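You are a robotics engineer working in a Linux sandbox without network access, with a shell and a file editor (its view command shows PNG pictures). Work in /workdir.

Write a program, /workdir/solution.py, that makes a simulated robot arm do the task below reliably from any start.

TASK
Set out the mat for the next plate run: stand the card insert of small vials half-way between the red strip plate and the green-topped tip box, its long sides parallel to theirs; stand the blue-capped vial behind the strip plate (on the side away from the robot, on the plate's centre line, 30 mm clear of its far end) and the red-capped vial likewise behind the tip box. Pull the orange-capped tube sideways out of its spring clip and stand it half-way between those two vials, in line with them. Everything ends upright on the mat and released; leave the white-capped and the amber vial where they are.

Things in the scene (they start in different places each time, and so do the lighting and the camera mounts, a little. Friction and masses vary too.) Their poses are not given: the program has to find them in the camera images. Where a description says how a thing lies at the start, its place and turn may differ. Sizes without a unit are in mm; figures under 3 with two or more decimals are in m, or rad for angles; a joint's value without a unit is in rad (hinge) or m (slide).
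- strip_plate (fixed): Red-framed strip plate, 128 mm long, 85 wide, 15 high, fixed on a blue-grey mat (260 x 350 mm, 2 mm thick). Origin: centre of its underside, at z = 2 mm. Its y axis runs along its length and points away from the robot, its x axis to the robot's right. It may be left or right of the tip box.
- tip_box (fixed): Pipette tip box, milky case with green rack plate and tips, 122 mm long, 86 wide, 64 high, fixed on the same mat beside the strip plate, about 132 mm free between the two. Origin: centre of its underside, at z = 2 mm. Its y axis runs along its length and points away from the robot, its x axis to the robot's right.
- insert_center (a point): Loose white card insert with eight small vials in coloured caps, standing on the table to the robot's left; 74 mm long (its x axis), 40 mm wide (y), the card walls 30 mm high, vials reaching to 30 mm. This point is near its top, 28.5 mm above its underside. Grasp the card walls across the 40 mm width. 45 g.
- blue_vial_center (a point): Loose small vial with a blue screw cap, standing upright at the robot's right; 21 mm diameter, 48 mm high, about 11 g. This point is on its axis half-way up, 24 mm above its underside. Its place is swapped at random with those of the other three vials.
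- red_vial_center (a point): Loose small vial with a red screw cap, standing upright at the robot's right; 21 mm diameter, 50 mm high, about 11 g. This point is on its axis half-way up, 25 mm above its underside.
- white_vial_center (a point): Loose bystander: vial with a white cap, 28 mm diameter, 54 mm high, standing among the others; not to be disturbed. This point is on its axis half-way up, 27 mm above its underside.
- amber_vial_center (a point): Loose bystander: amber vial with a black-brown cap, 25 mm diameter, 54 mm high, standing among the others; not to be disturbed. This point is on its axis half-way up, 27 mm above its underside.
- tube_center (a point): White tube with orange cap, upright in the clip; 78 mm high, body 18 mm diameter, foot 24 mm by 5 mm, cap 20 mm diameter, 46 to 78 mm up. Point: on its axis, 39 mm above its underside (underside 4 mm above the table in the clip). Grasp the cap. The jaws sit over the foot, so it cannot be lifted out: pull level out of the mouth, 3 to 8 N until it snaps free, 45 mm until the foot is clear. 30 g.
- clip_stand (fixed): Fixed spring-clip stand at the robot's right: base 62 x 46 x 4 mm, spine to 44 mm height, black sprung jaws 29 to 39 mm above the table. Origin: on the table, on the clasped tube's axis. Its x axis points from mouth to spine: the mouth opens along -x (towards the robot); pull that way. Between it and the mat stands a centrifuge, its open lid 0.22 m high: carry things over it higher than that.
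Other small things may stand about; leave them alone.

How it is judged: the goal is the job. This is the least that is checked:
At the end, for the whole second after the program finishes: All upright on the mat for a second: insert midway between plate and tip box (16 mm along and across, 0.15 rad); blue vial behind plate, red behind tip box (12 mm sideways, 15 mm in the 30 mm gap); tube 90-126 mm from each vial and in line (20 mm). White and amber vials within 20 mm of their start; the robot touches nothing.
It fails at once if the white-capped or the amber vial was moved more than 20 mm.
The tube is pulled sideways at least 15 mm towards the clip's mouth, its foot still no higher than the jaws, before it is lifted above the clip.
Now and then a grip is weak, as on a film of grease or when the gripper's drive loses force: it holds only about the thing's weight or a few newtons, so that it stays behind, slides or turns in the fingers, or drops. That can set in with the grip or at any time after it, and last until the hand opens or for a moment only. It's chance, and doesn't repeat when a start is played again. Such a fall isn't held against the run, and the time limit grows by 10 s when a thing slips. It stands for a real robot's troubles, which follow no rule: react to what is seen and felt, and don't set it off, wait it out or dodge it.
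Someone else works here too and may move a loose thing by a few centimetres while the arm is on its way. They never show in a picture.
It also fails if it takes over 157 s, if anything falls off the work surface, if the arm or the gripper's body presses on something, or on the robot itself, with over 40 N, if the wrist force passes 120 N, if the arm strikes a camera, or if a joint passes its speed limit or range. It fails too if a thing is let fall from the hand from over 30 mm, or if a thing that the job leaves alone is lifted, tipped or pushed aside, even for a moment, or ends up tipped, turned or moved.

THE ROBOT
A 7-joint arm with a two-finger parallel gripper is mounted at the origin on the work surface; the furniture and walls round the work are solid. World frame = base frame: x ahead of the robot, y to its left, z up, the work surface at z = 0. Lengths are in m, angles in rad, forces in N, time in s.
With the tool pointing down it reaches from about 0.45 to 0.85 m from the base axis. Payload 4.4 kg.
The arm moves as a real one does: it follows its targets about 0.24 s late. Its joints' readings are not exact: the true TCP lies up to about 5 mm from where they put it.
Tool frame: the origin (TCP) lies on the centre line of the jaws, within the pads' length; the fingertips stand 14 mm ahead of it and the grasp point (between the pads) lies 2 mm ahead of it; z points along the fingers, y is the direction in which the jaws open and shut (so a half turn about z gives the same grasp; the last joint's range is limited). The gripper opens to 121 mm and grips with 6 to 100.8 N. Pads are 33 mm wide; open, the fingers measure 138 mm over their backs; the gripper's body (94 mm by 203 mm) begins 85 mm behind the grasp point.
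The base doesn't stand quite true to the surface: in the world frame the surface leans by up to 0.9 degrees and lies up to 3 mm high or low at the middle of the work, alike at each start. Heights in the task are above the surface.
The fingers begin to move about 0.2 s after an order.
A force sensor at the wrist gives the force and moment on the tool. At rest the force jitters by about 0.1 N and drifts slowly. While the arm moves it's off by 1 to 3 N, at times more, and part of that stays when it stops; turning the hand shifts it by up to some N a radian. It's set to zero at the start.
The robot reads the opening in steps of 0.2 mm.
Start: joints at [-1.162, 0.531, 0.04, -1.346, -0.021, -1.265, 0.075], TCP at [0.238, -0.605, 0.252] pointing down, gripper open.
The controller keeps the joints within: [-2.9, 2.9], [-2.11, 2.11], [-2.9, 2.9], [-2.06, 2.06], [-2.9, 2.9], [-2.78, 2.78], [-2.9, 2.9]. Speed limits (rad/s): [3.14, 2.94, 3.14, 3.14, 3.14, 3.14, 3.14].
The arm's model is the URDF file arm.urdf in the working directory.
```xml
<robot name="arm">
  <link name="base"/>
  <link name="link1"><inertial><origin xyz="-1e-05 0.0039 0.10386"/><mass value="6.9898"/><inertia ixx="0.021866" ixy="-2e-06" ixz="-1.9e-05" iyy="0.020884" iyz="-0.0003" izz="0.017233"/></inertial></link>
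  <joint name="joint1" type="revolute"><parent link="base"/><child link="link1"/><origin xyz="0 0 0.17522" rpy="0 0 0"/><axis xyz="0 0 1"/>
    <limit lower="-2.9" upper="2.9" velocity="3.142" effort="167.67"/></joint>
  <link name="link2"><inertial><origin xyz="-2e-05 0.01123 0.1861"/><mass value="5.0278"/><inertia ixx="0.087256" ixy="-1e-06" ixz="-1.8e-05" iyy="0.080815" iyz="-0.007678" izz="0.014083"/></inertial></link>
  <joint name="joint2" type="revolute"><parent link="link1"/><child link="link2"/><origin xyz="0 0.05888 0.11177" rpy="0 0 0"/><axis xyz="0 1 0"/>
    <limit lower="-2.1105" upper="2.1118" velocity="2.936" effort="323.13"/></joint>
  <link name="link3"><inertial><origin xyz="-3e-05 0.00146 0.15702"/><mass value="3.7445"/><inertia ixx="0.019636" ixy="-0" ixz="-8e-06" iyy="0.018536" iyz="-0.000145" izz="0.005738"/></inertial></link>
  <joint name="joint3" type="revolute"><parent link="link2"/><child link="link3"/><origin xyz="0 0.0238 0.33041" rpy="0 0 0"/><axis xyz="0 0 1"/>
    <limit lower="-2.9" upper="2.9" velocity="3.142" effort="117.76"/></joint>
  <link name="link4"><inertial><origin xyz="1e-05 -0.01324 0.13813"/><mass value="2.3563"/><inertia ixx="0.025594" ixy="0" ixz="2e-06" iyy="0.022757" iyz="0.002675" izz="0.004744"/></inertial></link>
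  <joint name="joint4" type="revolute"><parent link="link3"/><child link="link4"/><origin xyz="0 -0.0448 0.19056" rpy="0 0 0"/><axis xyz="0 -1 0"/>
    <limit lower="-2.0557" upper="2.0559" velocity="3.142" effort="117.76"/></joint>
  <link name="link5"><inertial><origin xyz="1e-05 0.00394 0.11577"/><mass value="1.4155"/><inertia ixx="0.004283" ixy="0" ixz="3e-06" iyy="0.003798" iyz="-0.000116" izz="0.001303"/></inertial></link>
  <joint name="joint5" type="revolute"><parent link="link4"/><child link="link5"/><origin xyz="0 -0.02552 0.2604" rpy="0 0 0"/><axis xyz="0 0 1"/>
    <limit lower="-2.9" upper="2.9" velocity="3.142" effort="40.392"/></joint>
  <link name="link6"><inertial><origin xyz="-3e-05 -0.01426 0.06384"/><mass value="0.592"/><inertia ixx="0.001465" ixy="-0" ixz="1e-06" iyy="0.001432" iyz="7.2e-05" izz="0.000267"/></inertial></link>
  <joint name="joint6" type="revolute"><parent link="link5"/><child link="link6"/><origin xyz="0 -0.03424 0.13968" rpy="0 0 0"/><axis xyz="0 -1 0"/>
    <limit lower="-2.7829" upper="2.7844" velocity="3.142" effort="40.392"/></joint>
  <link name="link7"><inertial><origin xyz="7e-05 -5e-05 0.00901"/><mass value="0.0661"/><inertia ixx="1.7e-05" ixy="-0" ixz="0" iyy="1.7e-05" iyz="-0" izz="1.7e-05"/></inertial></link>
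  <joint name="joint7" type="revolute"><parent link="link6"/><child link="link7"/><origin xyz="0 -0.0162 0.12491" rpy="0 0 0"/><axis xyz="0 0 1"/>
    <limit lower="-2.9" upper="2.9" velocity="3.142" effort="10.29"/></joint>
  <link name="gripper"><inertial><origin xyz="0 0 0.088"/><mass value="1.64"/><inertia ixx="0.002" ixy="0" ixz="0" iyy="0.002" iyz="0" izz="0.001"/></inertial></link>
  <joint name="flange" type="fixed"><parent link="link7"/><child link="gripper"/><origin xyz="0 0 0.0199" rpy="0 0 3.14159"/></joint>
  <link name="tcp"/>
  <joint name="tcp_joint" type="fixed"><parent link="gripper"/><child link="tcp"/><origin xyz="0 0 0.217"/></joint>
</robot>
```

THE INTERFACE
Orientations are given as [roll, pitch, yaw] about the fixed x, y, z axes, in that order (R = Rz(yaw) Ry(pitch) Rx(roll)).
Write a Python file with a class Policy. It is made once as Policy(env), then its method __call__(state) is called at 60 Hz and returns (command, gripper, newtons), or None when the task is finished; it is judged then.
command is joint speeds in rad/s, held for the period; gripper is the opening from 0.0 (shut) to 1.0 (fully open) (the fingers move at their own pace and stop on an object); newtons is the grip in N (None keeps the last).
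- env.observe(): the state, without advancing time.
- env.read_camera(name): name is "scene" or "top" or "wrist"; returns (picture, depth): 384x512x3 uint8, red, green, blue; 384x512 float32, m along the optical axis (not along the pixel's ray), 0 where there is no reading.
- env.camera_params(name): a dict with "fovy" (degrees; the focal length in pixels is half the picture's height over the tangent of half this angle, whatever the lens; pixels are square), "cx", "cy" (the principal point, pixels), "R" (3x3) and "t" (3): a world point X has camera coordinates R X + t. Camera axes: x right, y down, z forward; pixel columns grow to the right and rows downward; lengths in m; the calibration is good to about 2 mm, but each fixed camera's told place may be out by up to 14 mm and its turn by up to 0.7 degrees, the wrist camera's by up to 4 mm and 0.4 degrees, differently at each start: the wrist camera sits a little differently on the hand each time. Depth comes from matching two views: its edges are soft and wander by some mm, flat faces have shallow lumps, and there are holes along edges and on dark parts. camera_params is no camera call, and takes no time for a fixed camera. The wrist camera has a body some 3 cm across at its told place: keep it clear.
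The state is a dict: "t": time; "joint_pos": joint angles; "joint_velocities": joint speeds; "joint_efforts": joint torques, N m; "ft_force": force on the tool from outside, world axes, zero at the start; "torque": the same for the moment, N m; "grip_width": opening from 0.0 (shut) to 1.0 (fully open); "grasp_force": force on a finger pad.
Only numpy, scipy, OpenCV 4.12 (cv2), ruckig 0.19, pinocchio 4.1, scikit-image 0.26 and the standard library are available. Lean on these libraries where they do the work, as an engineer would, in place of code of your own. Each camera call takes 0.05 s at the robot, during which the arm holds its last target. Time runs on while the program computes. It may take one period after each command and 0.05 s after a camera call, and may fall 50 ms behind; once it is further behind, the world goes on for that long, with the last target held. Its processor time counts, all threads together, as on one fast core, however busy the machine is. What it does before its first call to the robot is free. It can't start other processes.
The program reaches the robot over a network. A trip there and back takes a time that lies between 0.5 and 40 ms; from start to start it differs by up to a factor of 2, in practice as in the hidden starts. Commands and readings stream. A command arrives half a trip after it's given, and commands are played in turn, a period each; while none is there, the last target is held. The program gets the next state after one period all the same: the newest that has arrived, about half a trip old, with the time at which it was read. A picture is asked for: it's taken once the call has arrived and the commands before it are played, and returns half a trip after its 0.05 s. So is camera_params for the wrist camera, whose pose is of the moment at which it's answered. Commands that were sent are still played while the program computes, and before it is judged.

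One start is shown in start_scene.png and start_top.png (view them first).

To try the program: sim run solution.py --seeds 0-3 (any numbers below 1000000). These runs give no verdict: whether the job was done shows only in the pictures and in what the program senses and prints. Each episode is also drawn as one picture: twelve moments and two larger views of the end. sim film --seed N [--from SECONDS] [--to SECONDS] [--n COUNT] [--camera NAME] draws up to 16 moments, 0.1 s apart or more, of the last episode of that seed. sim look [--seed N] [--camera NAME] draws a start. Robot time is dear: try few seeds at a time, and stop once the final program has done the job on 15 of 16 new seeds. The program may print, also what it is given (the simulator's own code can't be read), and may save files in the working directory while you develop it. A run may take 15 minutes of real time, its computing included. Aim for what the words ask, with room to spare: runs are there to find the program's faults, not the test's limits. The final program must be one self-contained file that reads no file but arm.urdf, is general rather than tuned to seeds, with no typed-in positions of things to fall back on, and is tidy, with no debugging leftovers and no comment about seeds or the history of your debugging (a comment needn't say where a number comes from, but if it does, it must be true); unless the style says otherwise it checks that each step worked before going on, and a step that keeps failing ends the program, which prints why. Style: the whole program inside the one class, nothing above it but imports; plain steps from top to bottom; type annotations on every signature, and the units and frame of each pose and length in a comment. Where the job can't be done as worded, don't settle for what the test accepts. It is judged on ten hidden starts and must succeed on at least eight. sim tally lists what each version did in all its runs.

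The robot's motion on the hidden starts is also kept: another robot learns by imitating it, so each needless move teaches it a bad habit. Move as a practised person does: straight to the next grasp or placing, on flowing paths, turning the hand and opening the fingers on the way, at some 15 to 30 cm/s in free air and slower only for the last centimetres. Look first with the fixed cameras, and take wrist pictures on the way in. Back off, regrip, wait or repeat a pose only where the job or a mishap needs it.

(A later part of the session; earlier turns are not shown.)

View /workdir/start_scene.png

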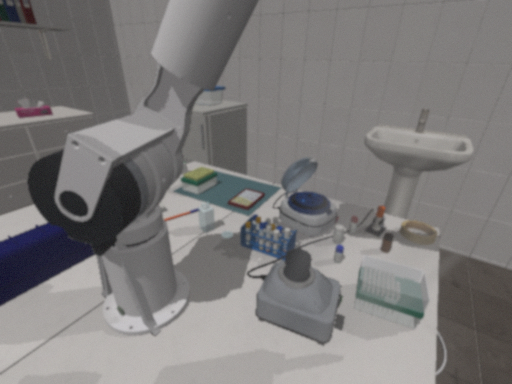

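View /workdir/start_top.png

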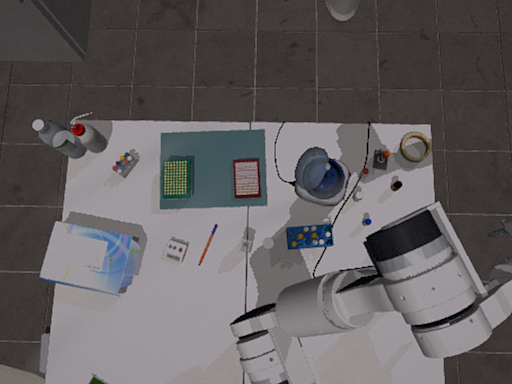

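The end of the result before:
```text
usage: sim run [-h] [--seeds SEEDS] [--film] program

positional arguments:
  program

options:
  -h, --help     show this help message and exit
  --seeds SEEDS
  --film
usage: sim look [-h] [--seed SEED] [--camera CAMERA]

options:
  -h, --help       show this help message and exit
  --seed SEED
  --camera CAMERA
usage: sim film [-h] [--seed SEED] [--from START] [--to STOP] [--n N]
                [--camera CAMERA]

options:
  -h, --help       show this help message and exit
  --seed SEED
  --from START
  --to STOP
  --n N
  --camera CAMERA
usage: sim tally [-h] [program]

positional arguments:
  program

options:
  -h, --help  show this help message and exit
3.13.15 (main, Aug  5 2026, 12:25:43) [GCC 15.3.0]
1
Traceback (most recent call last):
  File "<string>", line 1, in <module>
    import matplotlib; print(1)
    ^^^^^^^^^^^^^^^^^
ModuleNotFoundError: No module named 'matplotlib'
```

```bash
cd /workdir; mkdir -p data; cat > cap.py <<'E'
import numpy as np, pickle, os, time
class Policy:
    def __init__(s, env):
        s.env=env
    def __call__(s, st):
        d={'st':st}
        for n in ('top','scene','wrist'):
            d[n]=s.env.read_camera(n)+(s.env.camera_params(n),)
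        d['top2']=s.env.read_camera('top')
        k=len([f for f in os.listdir('data') if f.startswith('cap')])
        pickle.dump(d,open(f'data/cap{k}_{time.time_ns()%100000}.pkl','wb'))
        print(k, st, [d[n][2] for n in ('top','scene','wrist')])
        return None
E
sim run cap.py --seeds 0-0; ls data pics
```

```text
seed 0: ran (1.52 s)
  peaks (forces smoothed over 0.04 s; joint_speed as a share of its limit): {'wrist_N': 0.02, 'joint_speed': 0.0}
  printed:
    0 {'t': 0.0, 'joint_pos': array([-1.16168841,  0.53188191,  0.04038179, -1.34648334, -0.02126496,
           -1.2650181 ,  0.07540861]), 'joint_velocities': array([-0.00283106, -0.00111669, -0.0023699 , -0.00015616,  0.00137774,
            0.00448692,  0.0003029 ]), 'joint_efforts': array([-5.79726069e-01, -4.64325701e+01, -2.35439236e+00,  1.67337396e+01,
           -1.07587259e+00, -1.11000415e-02,  2.06275532e-02]), 'ft_force': array([0., 0., 0.]), 'torque': array([-0.00350055, -0.00226429, -0.00526539]), 'grasp_force': 0.0, 'grip_width': 1.0001981505944517} [{'fovy': 49.196795701188165, 'cx': 260.0354853347528, 'cy': 193.03771998074035, 'R': array([[-0.0030861 , -0.99998926, -0.0034575 ],
           [-0.98191661,  0.00368476, -0.1892781 ],
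           [ 0.1892888 ,  0.00281084, -0.98191743]]), 't': array([0.03192319, 0.44882956, 1.28856858])}, {'fovy': 72.41031048320991, 'cx': 257.7522184834666, 'cy': 194.07979537358065, 'R': array([[ 0.52318885, -0.851545  , -0.03383107],
           [-0.40850332, -0.21574888, -0.88689202],
           [ 0.74792945,  0.47783212, -0.46073637]]), 't': array([-0.22007212,  0.22085715,  0.56618404])}, {'fovy': 65.83002446452707, 'cx': 257.92036162388433, 'cy': 192.4878846012431, 'R': array([[-9.30885933e-01, -3.65309783e-01, -3.76474170e-04],
           [-3.56800818e-01,  9.08981207e-01,  2.15514132e-01],
           [-7.83872129e-02,  2.00753401e-01, -9.76500649e-01]]), 't': array([0.02420221, 0.60630812, 0.5936926 ])}]
1 run
data:
cap0_19569.pkl

pics:
```

```bash
cd /workdir; sed -i "s/print(k, st.*/print(k)/; s/f'data\/cap{k}_{time.time_ns()%100000}.pkl'/f'data\/cap{k}.pkl'/" cap.py; mv data/cap0_* data/cap0.pkl; for s in 1 2 3 4 5 6 7; do sim run cap.py --seeds $s | grep -v peaks; done; ls data
cat > v.py <<'E'
import pickle, numpy as np, cv2
D=[pickle.load(open(f'data/cap{k}.pkl','rb')) for k in range(8)]
def grid(ims,n):
    return np.vstack([np.hstack(ims[i:i+n]) for i in range(0,len(ims),n)])
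cv2.imwrite('a.png',grid([cv2.resize(d['top'][0][100:290,60:460,::-1],None,fx=2.4,fy=2.4,interpolation=cv2.INTER_CUBIC) for d in D],2))
cv2.imwrite('b.png',grid([d['wrist'][0][...,::-1] for d in D]+[D[0]['scene'][0][...,::-1]],3))
E
python3 v.py
```

View /workdir/a.png

View /workdir/b.png

```text
seed 1: ran (1.52 s)
  printed:
    1
1 run
seed 2: ran (1.52 s)
  printed:
    2
1 run
seed 3: ran (1.52 s)
  printed:
    3
1 run
seed 4: ran (1.52 s)
  printed:
    4
1 run
seed 5: ran (1.52 s)
  printed:
    5
1 run
seed 6: ran (1.52 s)
  printed:
    6
1 run
seed 7: ran (1.52 s)
  printed:
    7
1 run
cap0.pkl
cap1.pkl
cap2.pkl
cap3.pkl
cap4.pkl
cap5.pkl
cap6.pkl
cap7.pkl
```

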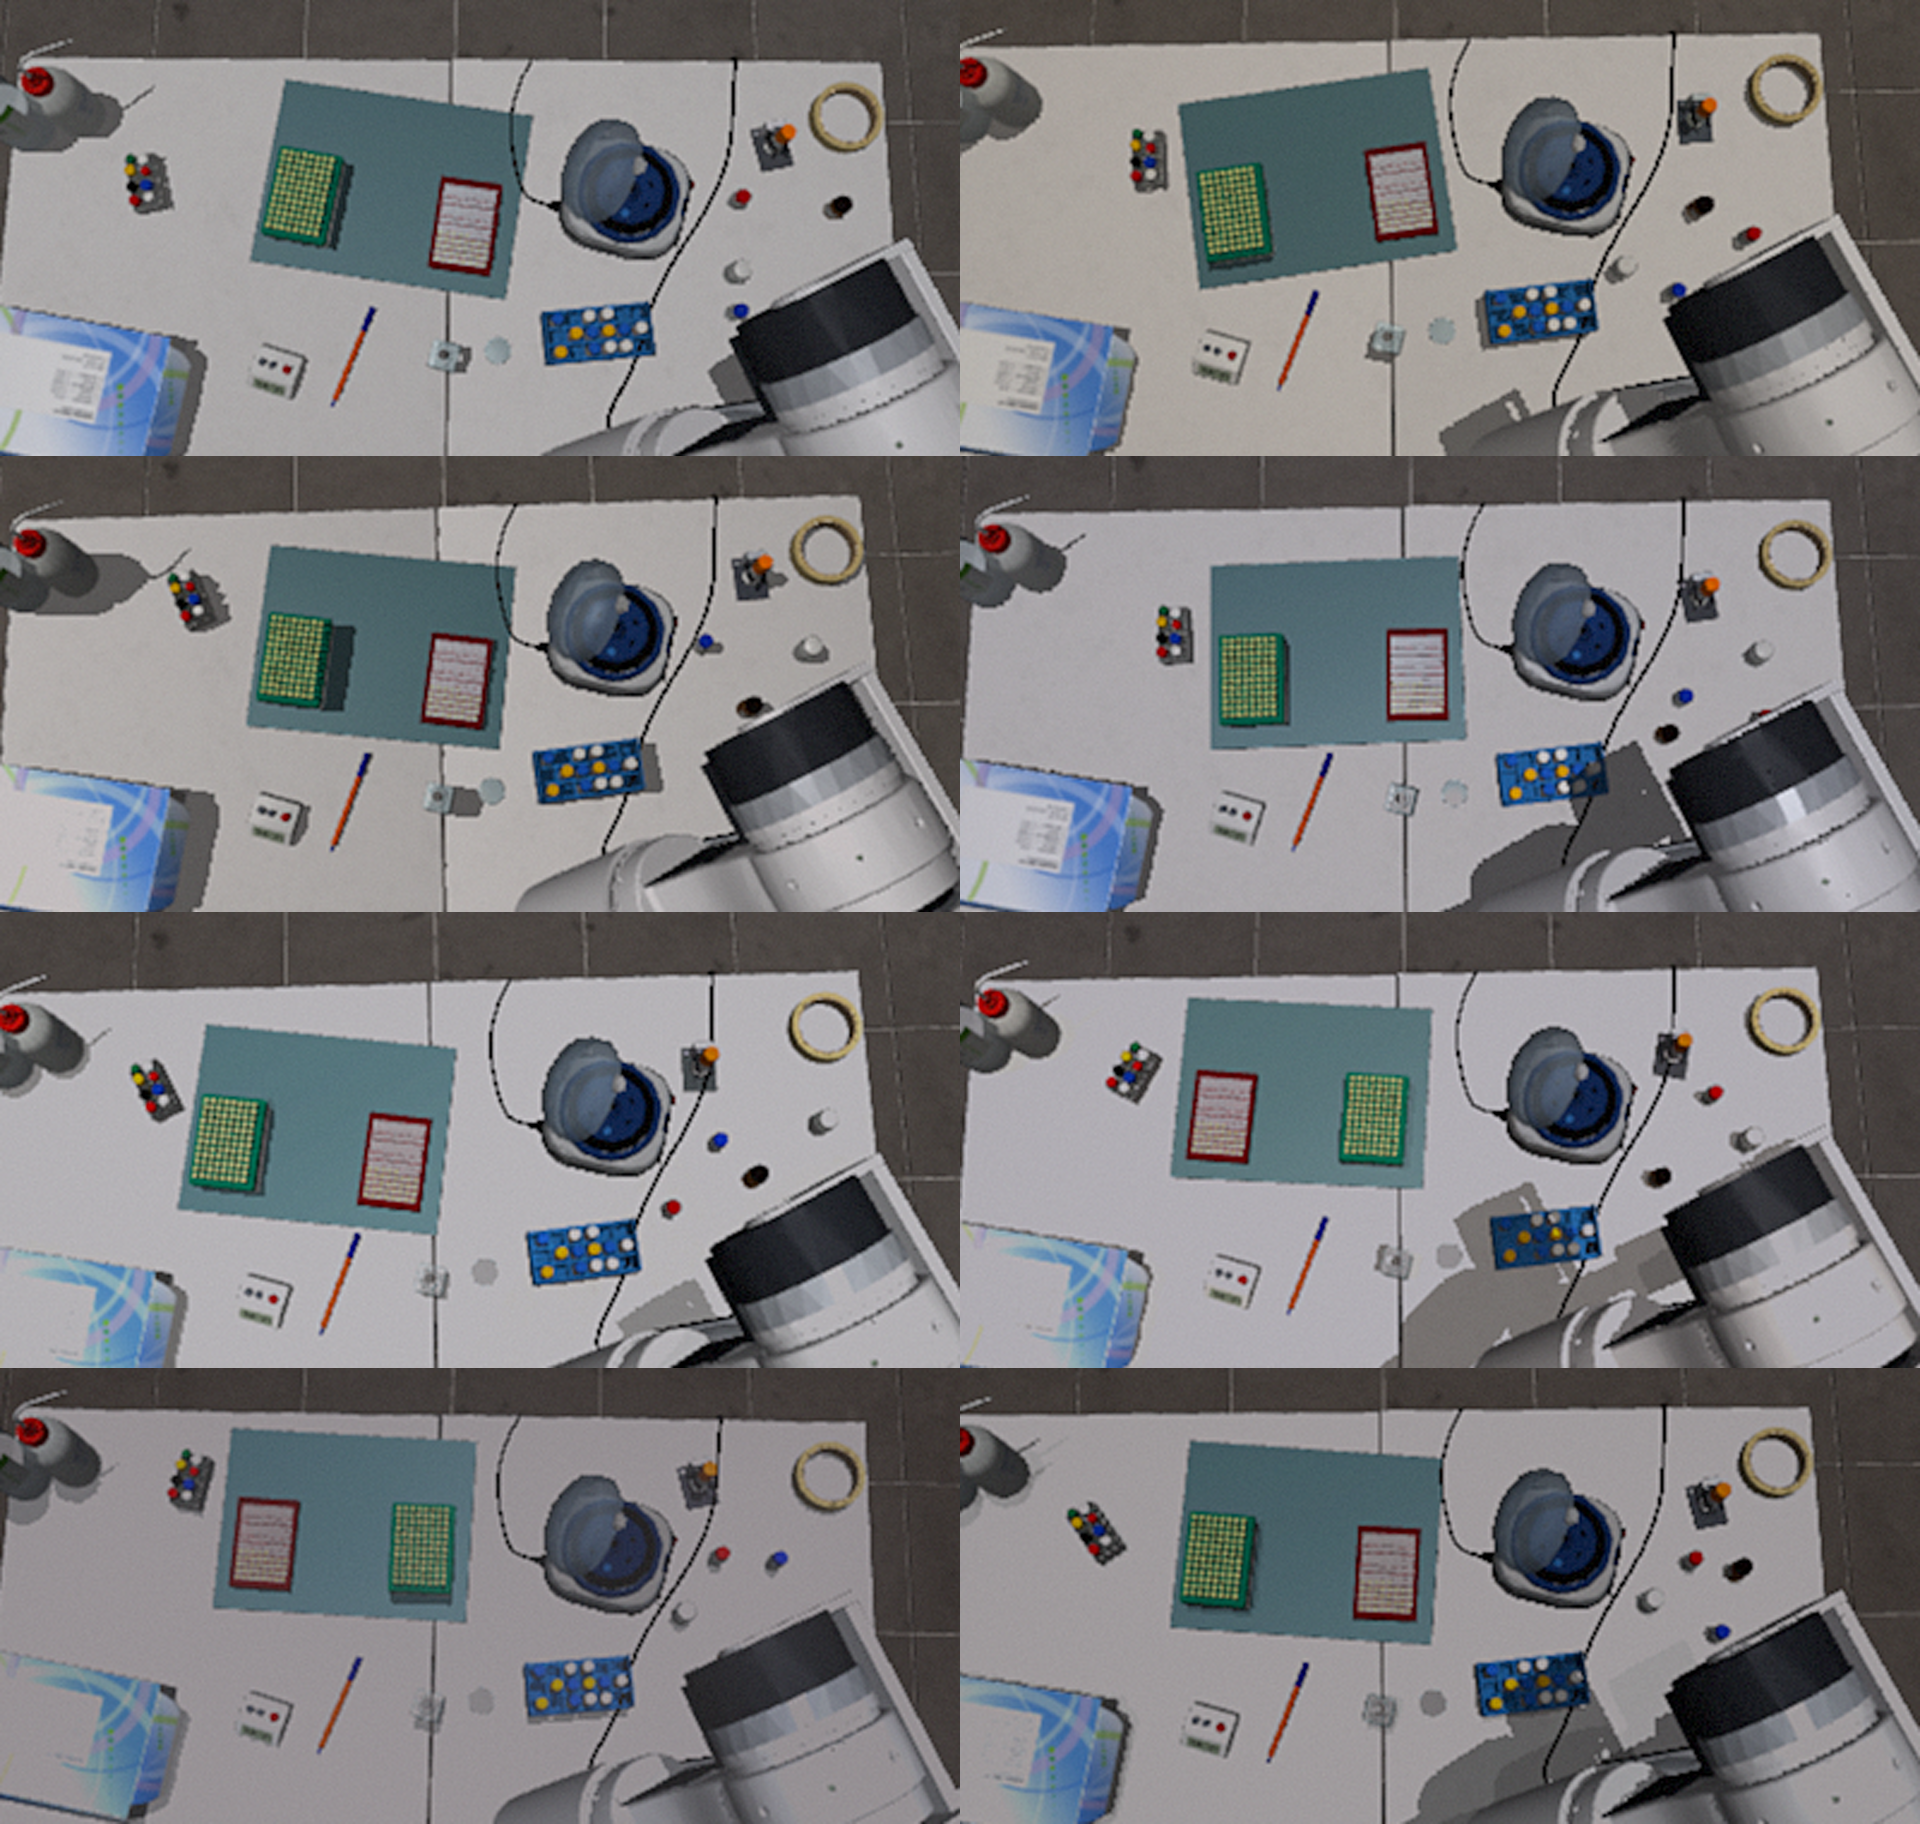

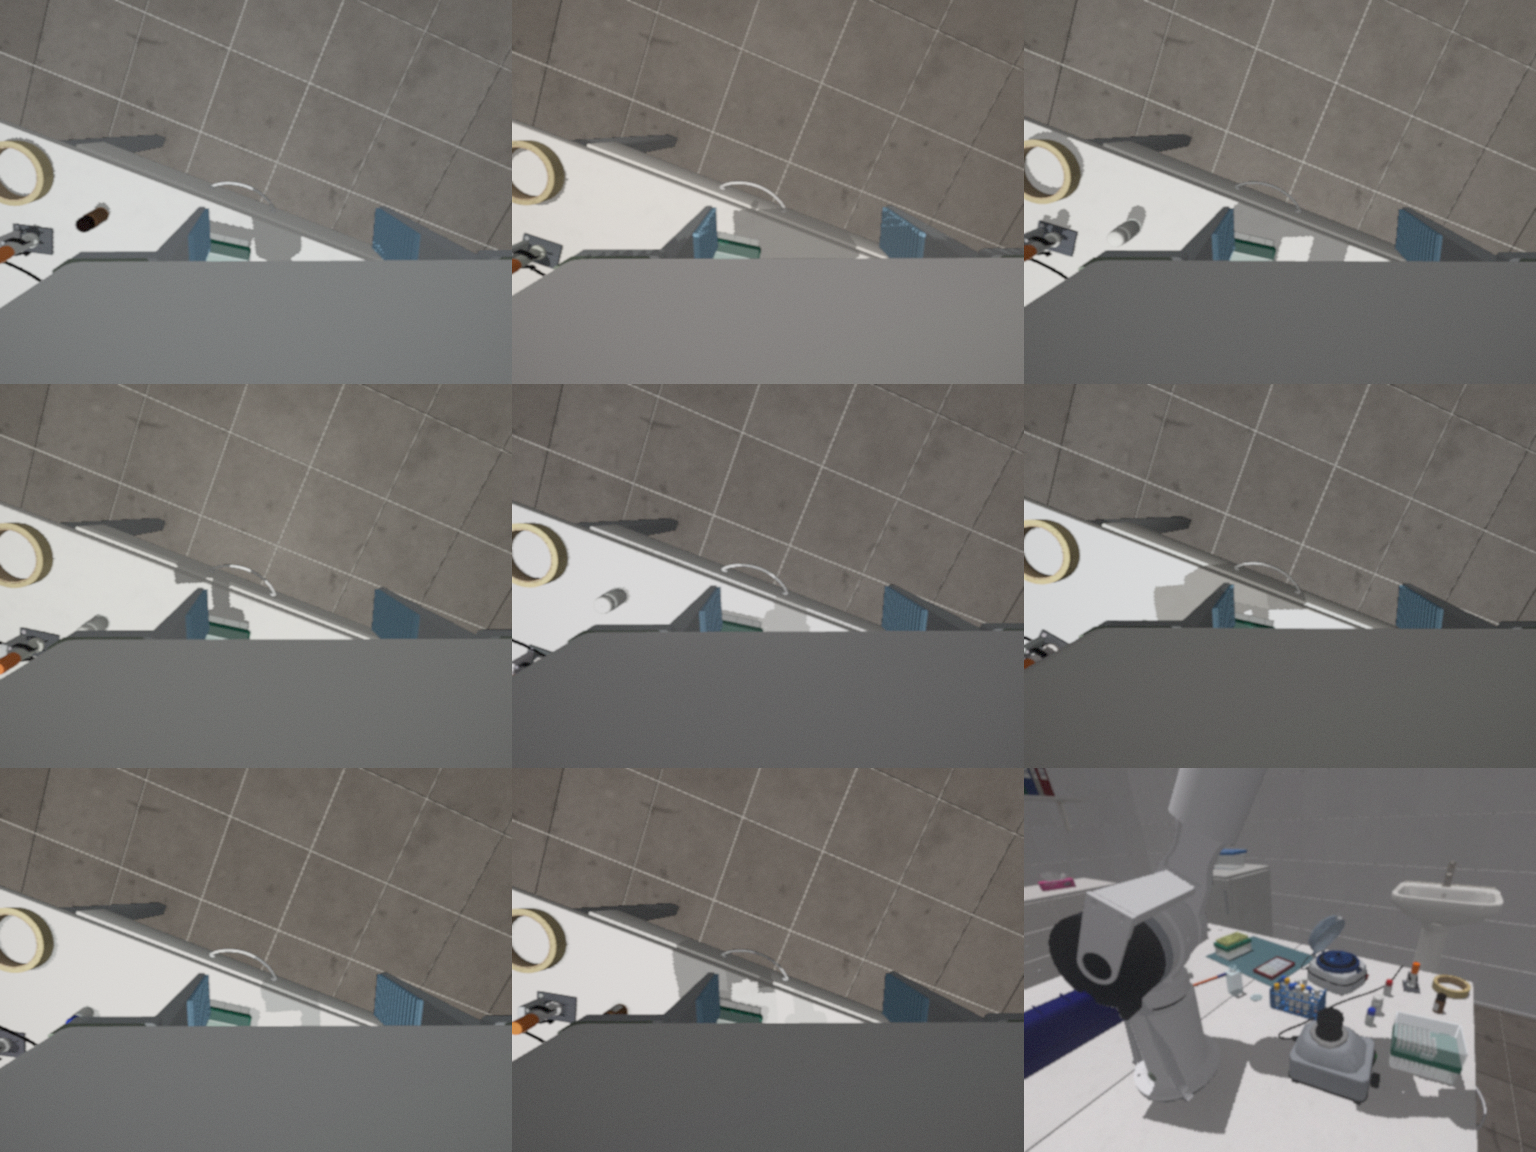

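```bash
cd /workdir; cat > u.py <<'E'
import pickle, numpy as np, cv2, pinocchio as pin
np.set_printoptions(precision=4,suppress=True,linewidth=160)
def grid(ims,n):
    ims=list(ims)
    while len(ims)%n: ims.append(np.zeros_like(ims[0]))
    return np.vstack([np.hstack(ims[i:i+n]) for i in range(0,len(ims),n)])
def cloud(c):
    im,d,p=c[:3]
    f=192/np.tan(np.radians(p['fovy'])/2)
    v,u=np.mgrid[:384,:512]
    X=np.stack([(u-p['cx'])/f*d,(v-p['cy'])/f*d,d],-1)
    return (X-p['t'])@p['R']
def hcol(z,lo=-.02,hi=.1):
    return cv2.applyColorMap(np.clip((z-lo)/(hi-lo)*255,0,255).astype(np.uint8),cv2.COLORMAP_TURBO)
m=pin.buildModelFromUrdf('arm.urdf'); md=m.createData(); fid=m.getFrameId('tcp')
def fk(q):
    pin.framesForwardKinematics(m,md,np.array(q)); return md.oMf[fid].homogeneous.copy()
E
cat > v.py <<'E'
from u import *
D=[pickle.load(open(f'data/cap{k}.pkl','rb')) for k in range(8)]
ims=[]
for d in D:
    T=fk(d['st']['joint_pos']); p=d['wrist'][2]
    C=np.eye(4); C[:3,:3]=p['R'].T; C[:3,3]=-p['R'].T@p['t']
    print((np.linalg.inv(T)@C)[:3].ravel(), p['fovy'],p['cx'],p['cy'])
    for n in ('top','scene'):
        p=d[n][2]; print('   ',n,-p['R'].T@p['t'],p['fovy'])
print(T)
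for d in D[:4]:
    P=cloud(d['top']); h=hcol(P[...,2]); h[d['top'][1]==0]=0
    ims.append(cv2.resize(h[100:290,60:460],None,fx=2.4,fy=2.4,interpolation=0))
cv2.imwrite('a.png',grid(ims,2))
d=D[0];P=cloud(d['top'])
for n,(x,y) in dict(ins=(145,180),tip=(300,195),plate=(466,226),cen=(625,190),lid=(600,140),tube=(787,131),red=(742,197),amb=(840,205),wh=(738,270),blue=(740,311),tape=(815,117),rack=(600,333),corner=(880,66),bottle=(37,80),bottle2=(445,352),matc=(287,83)).items():
    print(n,P[int(y/2.4+100),int(x/2.4+60)])
ims=[]
for n in ('scene','wrist'):
    P=cloud(d[n]); h=hcol(P[...,2],-.02,.3); h[d[n][1]==0]=0; ims+=[d[n][0][...,::-1],h]
cv2.imwrite('b.png',cv2.resize(grid(ims,2),None,fx=1.7,fy=1.7))
E
python3 v.py
```

View /workdir/a.png

View /workdir/b.png

```text
[-0.001  -0.9768 -0.2142  0.0701  1.     -0.0009 -0.0005 -0.0233  0.0003 -0.2142  0.9768 -0.1974] 65.83002446452707 257.92036162388433 192.4878846012431
    top [0.1969 0.0266 1.3503] 49.196795701188165
    scene [-0.2181 -0.4103  0.4493] 72.41031048320991
[-0.001  -0.9768 -0.2142  0.0701  1.     -0.0009 -0.0005 -0.0233  0.0003 -0.2142  0.9768 -0.1974] 65.83002446452707 257.92036162388433 192.4878846012431
    top [0.1869 0.019  1.3393] 49.196795701188165
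    scene [-0.1984 -0.3895  0.4446] 72.41031048320991
[-0.001  -0.9768 -0.2142  0.0701  1.     -0.0009 -0.0005 -0.0233  0.0003 -0.2142  0.9768 -0.1974] 65.83002446452707 257.92036162388433 192.4878846012431
    top [0.1798 0.0075 1.377 ] 49.196795701188165
    scene [-0.2253 -0.4041  0.4499] 72.41031048320991
[-0.001  -0.9768 -0.2142  0.0701  1.     -0.0009 -0.0005 -0.0233  0.0003 -0.2142  0.9768 -0.1974] 65.83002446452707 257.92036162388433 192.4878846012431
    top [0.1942 0.0076 1.3704] 49.196795701188165
    scene [-0.2132 -0.3907  0.4549] 72.41031048320991
[-0.001  -0.9768 -0.2142  0.0701  1.     -0.0009 -0.0005 -0.0233  0.0003 -0.2142  0.9768 -0.1974] 65.83002446452707 257.92036162388433 192.4878846012431
    top [0.1908 0.0161 1.3325] 49.196795701188165
    scene [-0.2078 -0.3824  0.4734] 72.41031048320991
[-0.001  -0.9768 -0.2142  0.0701  1.     -0.0009 -0.0005 -0.0233  0.0003 -0.2142  0.9768 -0.1974] 65.83002446452707 257.92036162388433 192.4878846012431
    top [0.1674 0.0147 1.3646] 49.196795701188165
    scene [-0.2074 -0.3776  0.4475] 72.41031048320991
[-0.001  -0.9768 -0.2142  0.0701  1.     -0.0009 -0.0005 -0.0233  0.0003 -0.2142  0.9768 -0.1974] 65.83002446452707 257.92036162388433 192.4878846012431
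    top [ 0.1716 -0.0021  1.3712] 49.196795701188165
    scene [-0.1988 -0.3758  0.4739] 72.41031048320991
[-0.001  -0.9768 -0.2142  0.0701  1.     -0.0009 -0.0005 -0.0233  0.0003 -0.2142  0.9768 -0.1974] 65.83002446452707 257.92036162388433 192.4878846012431
    top [0.1862 0.0237 1.3382] 49.196795701188165
    scene [-0.2341 -0.397   0.4411] 72.41031048320991
[[ 0.3662 -0.9305 -0.0004  0.2379]
 [-0.9305 -0.3662  0.0013 -0.6045]
 [-0.0014 -0.0001 -1.      0.2518]
 [ 0.      0.      0.      1.    ]]
ins [0.5084 0.4775 0.0475]
tip [0.4823 0.2644 0.0729]
plate [0.4502 0.0499 0.0204]
cen [ 0.4597 -0.1396  0.1936]
lid [ 0.5201 -0.1125  0.1973]
tube [ 0.5633 -0.3666  0.0861]
red [ 0.4809 -0.314   0.0545]
amb [ 0.4702 -0.4418  0.0571]
wh [ 0.3848 -0.302   0.0579]
blue [ 0.3328 -0.3046  0.0488]
tape [ 0.6034 -0.4286  0.0178]
rack [0.1969 0.0266 1.3503]
corner [ 0.6814 -0.5297  0.0023]
bottle [0.6048 0.5727 0.1765]
bottle2 [0.1969 0.0266 1.3503]
matc [0.6562 0.3003 0.0142]
```

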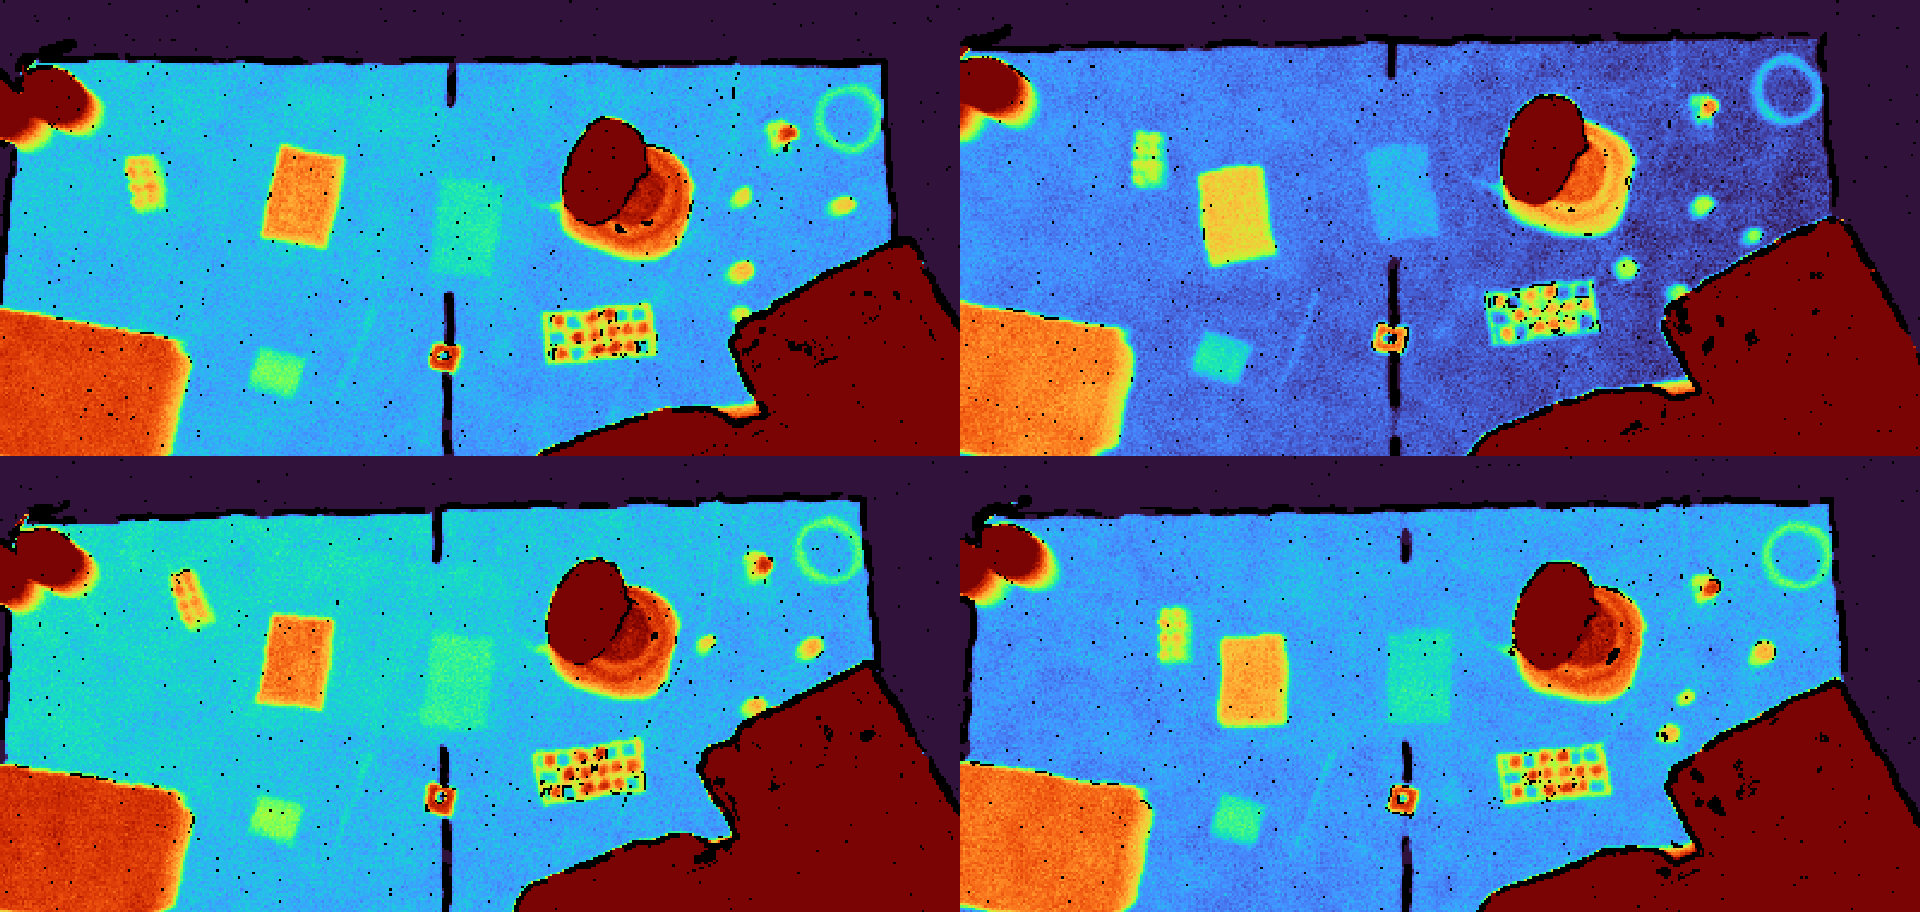

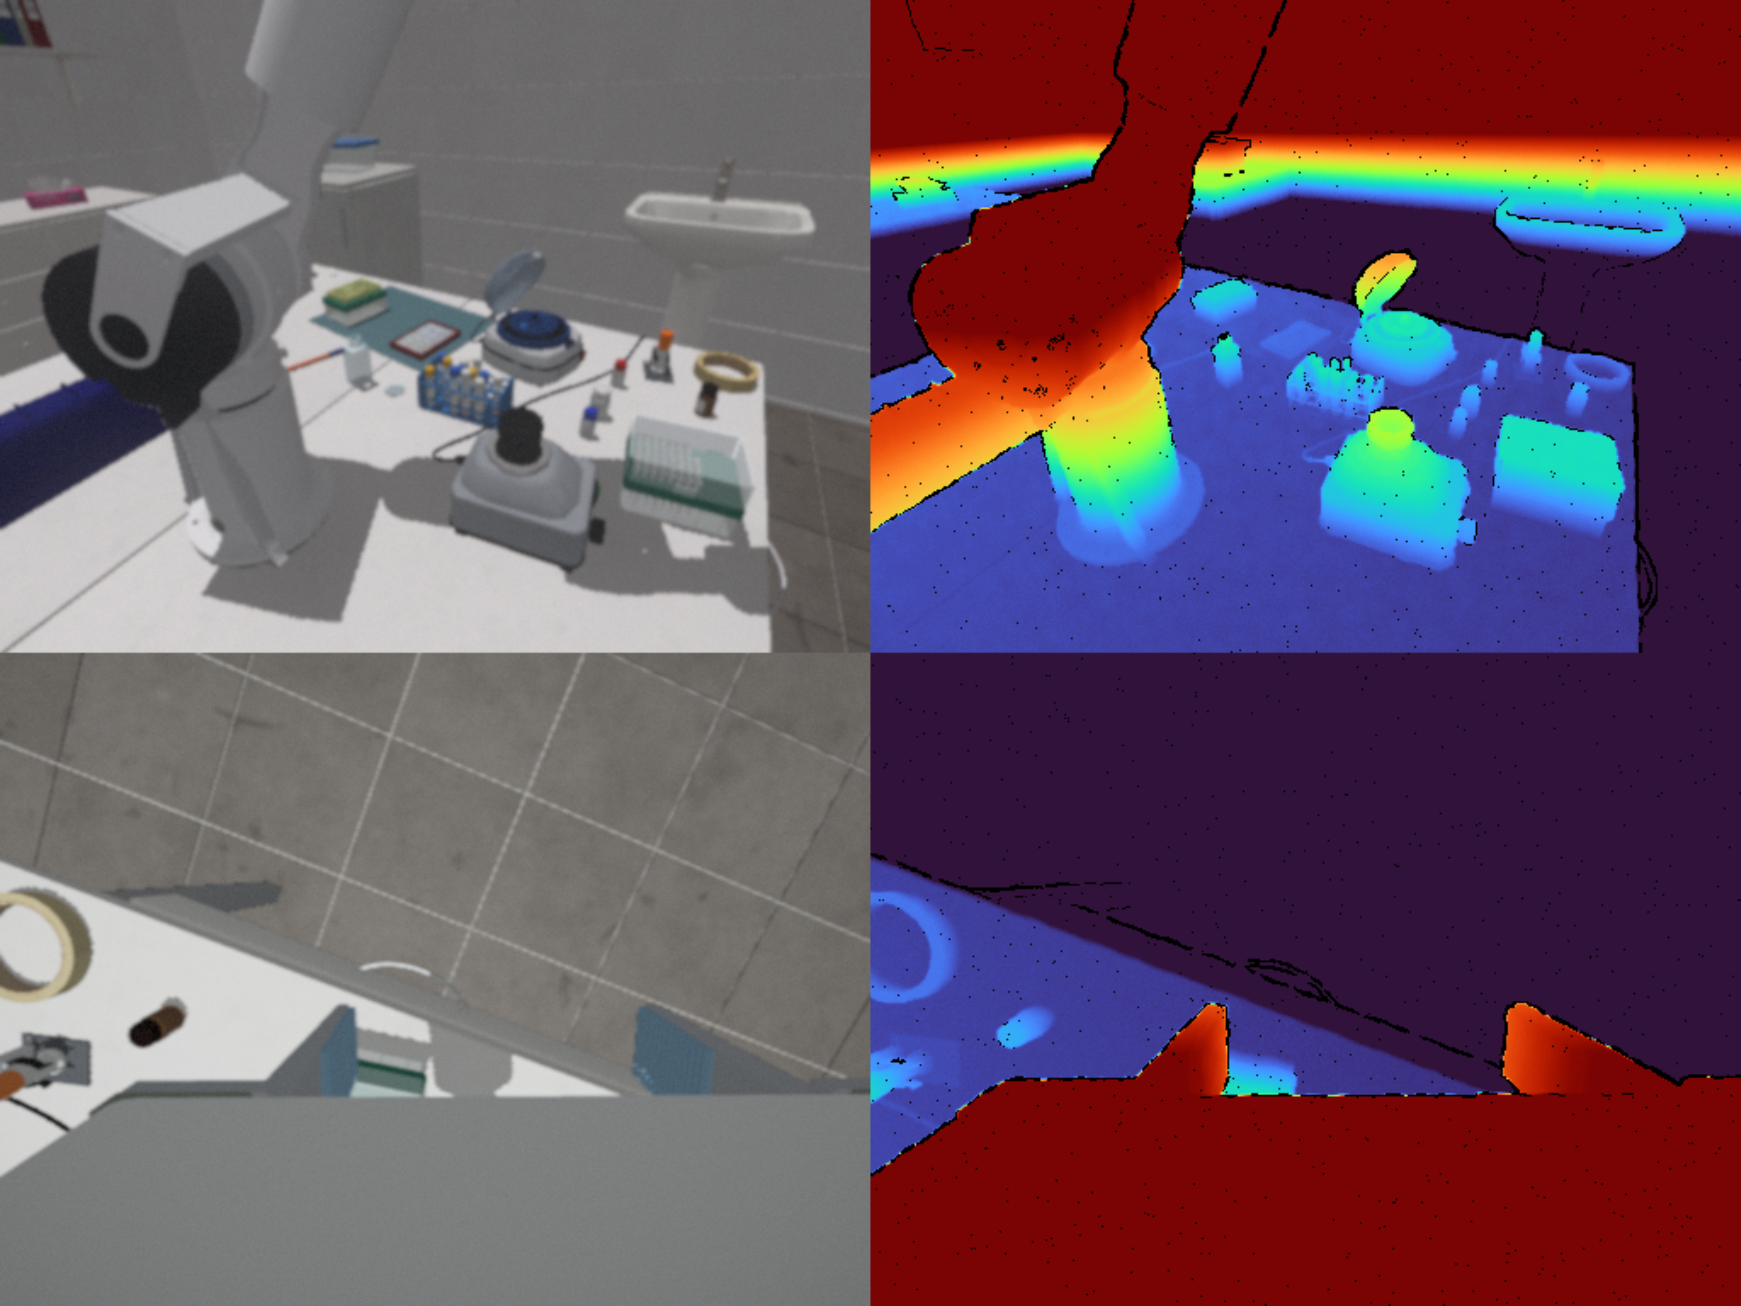

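```bash
cd /workdir; cat > ex.py <<'E'
import numpy as np, pickle, time, pinocchio as pin
class Policy:
    def __init__(s, env):
        s.env=env; s.m=pin.buildModelFromUrdf('arm.urdf'); s.d=s.m.createData(); s.f=s.m.getFrameId('tcp')
        s.g=s.run(); s.log=[]; s.pics=[]; s.op=1.0
    def __call__(s, st):
        s.st=st
        r=next(s.g,None)
        if r is None:
            pickle.dump((s.log,s.pics),open('data/ex.pkl','wb')); return None
        s.log.append((st,s.q.copy(),s.op))
        return r,s.op,20
    def step(s,p):
        R=pin.rpy.rpyToMatrix(np.pi,0,p[3]); q=s.q.copy()
        for i in range(2):
            J=pin.computeFrameJacobian(s.m,s.d,q,s.f,pin.LOCAL_WORLD_ALIGNED); pin.framesForwardKinematics(s.m,s.d,q); T=s.d.oMf[s.f]
            e=np.r_[p[:3]-T.translation,pin.log3(R@T.rotation.T)]
            Ji=np.linalg.pinv(J); n=np.zeros(7); n[2]=-q[2]*0.01
            q+=Ji@e+n-Ji@J@n
        v=(q-s.q)*60; s.q=q; s.p=p; return v
    def pic(s,n,tag):
        t0=s.env.observe()['t']; c=s.env.read_camera(n); o1=s.env.observe(); p=s.env.camera_params(n); o2=s.env.observe()
        s.pics.append(dict(n=n,tag=tag,c=c+(p,),t0=t0,o1=o1,o2=o2,k=len(s.log)))
    def go(s,p,T,shots=()):
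        a=s.p.copy(); N=int(T*60)
        for i in range(1,N+1):
            u=i/N; u=u**3*(10-15*u+6*u*u)
            if i in shots: s.pic('wrist','mov')
            yield s.step(a+(np.array(p)-a)*u)
    def wait(s,T):
        for i in range(int(T*60)): yield np.zeros(7)
    def run(s):
        s.q=np.array(s.st['joint_pos']); pin.framesForwardKinematics(s.m,s.d,s.q); T=s.d.oMf[s.f]
        s.p=np.r_[T.translation,np.arctan2(T.rotation[1,0],T.rotation[0,0])]
        s.pic('wrist','start'); s.pic('top','start')
        yield from s.go([.30,-.42,.2,-np.pi/2+1.57],1.6); yield from s.wait(.6); s.pic('scene','open');s.pic('wrist','open')
        s.op=0.35; yield from s.wait(1.2); s.pic('scene','half');s.pic('wrist','half')
        yield from s.go([.30,-.42,.2,-np.pi/2],1.2); yield from s.wait(.6); s.pic('scene','half2');s.pic('wrist','half2')
        yield from s.go([.48,-.33,.15,-np.pi/2],1.4,(30,50,70)); yield from s.wait(.6); s.pic('wrist','vial')
        yield from s.go([.555,-.36,.13,-np.pi/2],1.); yield from s.wait(.6); s.pic('wrist','clip')
        yield from s.go([.555,-.36,.3,-np.pi/2],1.)
        yield from s.go([.55,.15,.3,0],2.5); yield from s.wait(.6); s.pic('wrist','mat'); s.pic('top','mat')
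        yield from s.go([.55,.05,.17,0],1.2,(20,40)); yield from s.wait(.6); s.pic('wrist','plate')
        yield from s.go([.58,.25,.15,0],1.2,(36,)); yield from s.wait(.6); s.pic('wrist','box')
        s.op=.55
        yield from s.go([.5,.47,.15,0],1.4); yield from s.wait(.6); s.pic('wrist','ins')
        yield from s.go([.5,.47,.08,0],.8); yield from s.wait(.6); s.pic('wrist','ins2')
        s.op=0; yield from s.wait(1.2); s.pic('wrist','shut')
E
sim run ex.py --seeds 0; ls pics
cat > v.py <<'E'
from u import *
log,pics=pickle.load(open('data/ex.pkl','rb'))
ims=[]
for p in pics:
    print(p['n'],p['tag'],p['t0'],p['o1']['t'],p['o2']['t'],log[min(p['k'],len(log)-1)][0]['t'],log[min(p['k']+1,len(log)-1)][0]['t'])
    if p['n']!='top':
        im=p['c'][0][...,::-1].copy(); cv2.putText(im,p['tag'],(5,375),0,.7,(0,0,255),2); ims.append(im)
cv2.imwrite('a.png',grid(ims,4))
E
python3 v.py
```

View /workdir/a.png

```text
seed 0: ran (23.72 s)
  peaks (forces smoothed over 0.04 s; joint_speed as a share of its limit): {'wrist_N': 1.43, 'joint_speed': 0.65}
seed 0 drawn, picture: /workdir/pics/film_9_0.png
1 run
film_9_0.png
wrist start 0.0 0.05 0.0583 0.0 0.125
top start 0.0583 0.1083 0.1083 0.0 0.125
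scene open 2.3083 2.3667 2.3667 2.3083 2.4417
wrist open 2.3667 2.4167 2.425 2.3083 2.4417
scene half 3.625 3.675 3.675 3.625 3.75
wrist half 3.675 3.7333 3.7333 3.625 3.75
scene half2 5.5333 5.5917 5.5917 5.5333 5.6667
wrist half2 5.5917 5.6417 5.65 5.5333 5.6667
wrist mov 6.1333 6.1833 6.1917 6.1333 6.2083
wrist mov 6.525 6.575 6.5833 6.525 6.6
wrist mov 6.9167 6.9667 6.975 6.9167 6.9917
wrist vial 7.825 7.875 7.8833 7.825 7.9
wrist clip 9.4833 9.5333 9.5417 9.4833 9.5583
wrist mat 13.6417 13.6917 13.7 13.6417 13.7667
top mat 13.7 13.75 13.75 13.6417 13.7667
wrist mov 14.0667 14.125 14.125 14.0667 14.1417
wrist mov 14.4583 14.5083 14.5167 14.4583 14.5333
wrist plate 15.6667 15.7167 15.725 15.6667 15.7417
wrist mov 16.3083 16.3583 16.3667 16.3083 16.3833
wrist box 17.5833 17.6333 17.6417 17.5833 17.6583
wrist ins 19.6417 19.6917 19.7 19.6417 19.7167
wrist ins2 21.1 21.15 21.1583 21.1 21.175
wrist shut 22.3583 22.4083 22.4167 22.3417 22.3417
```

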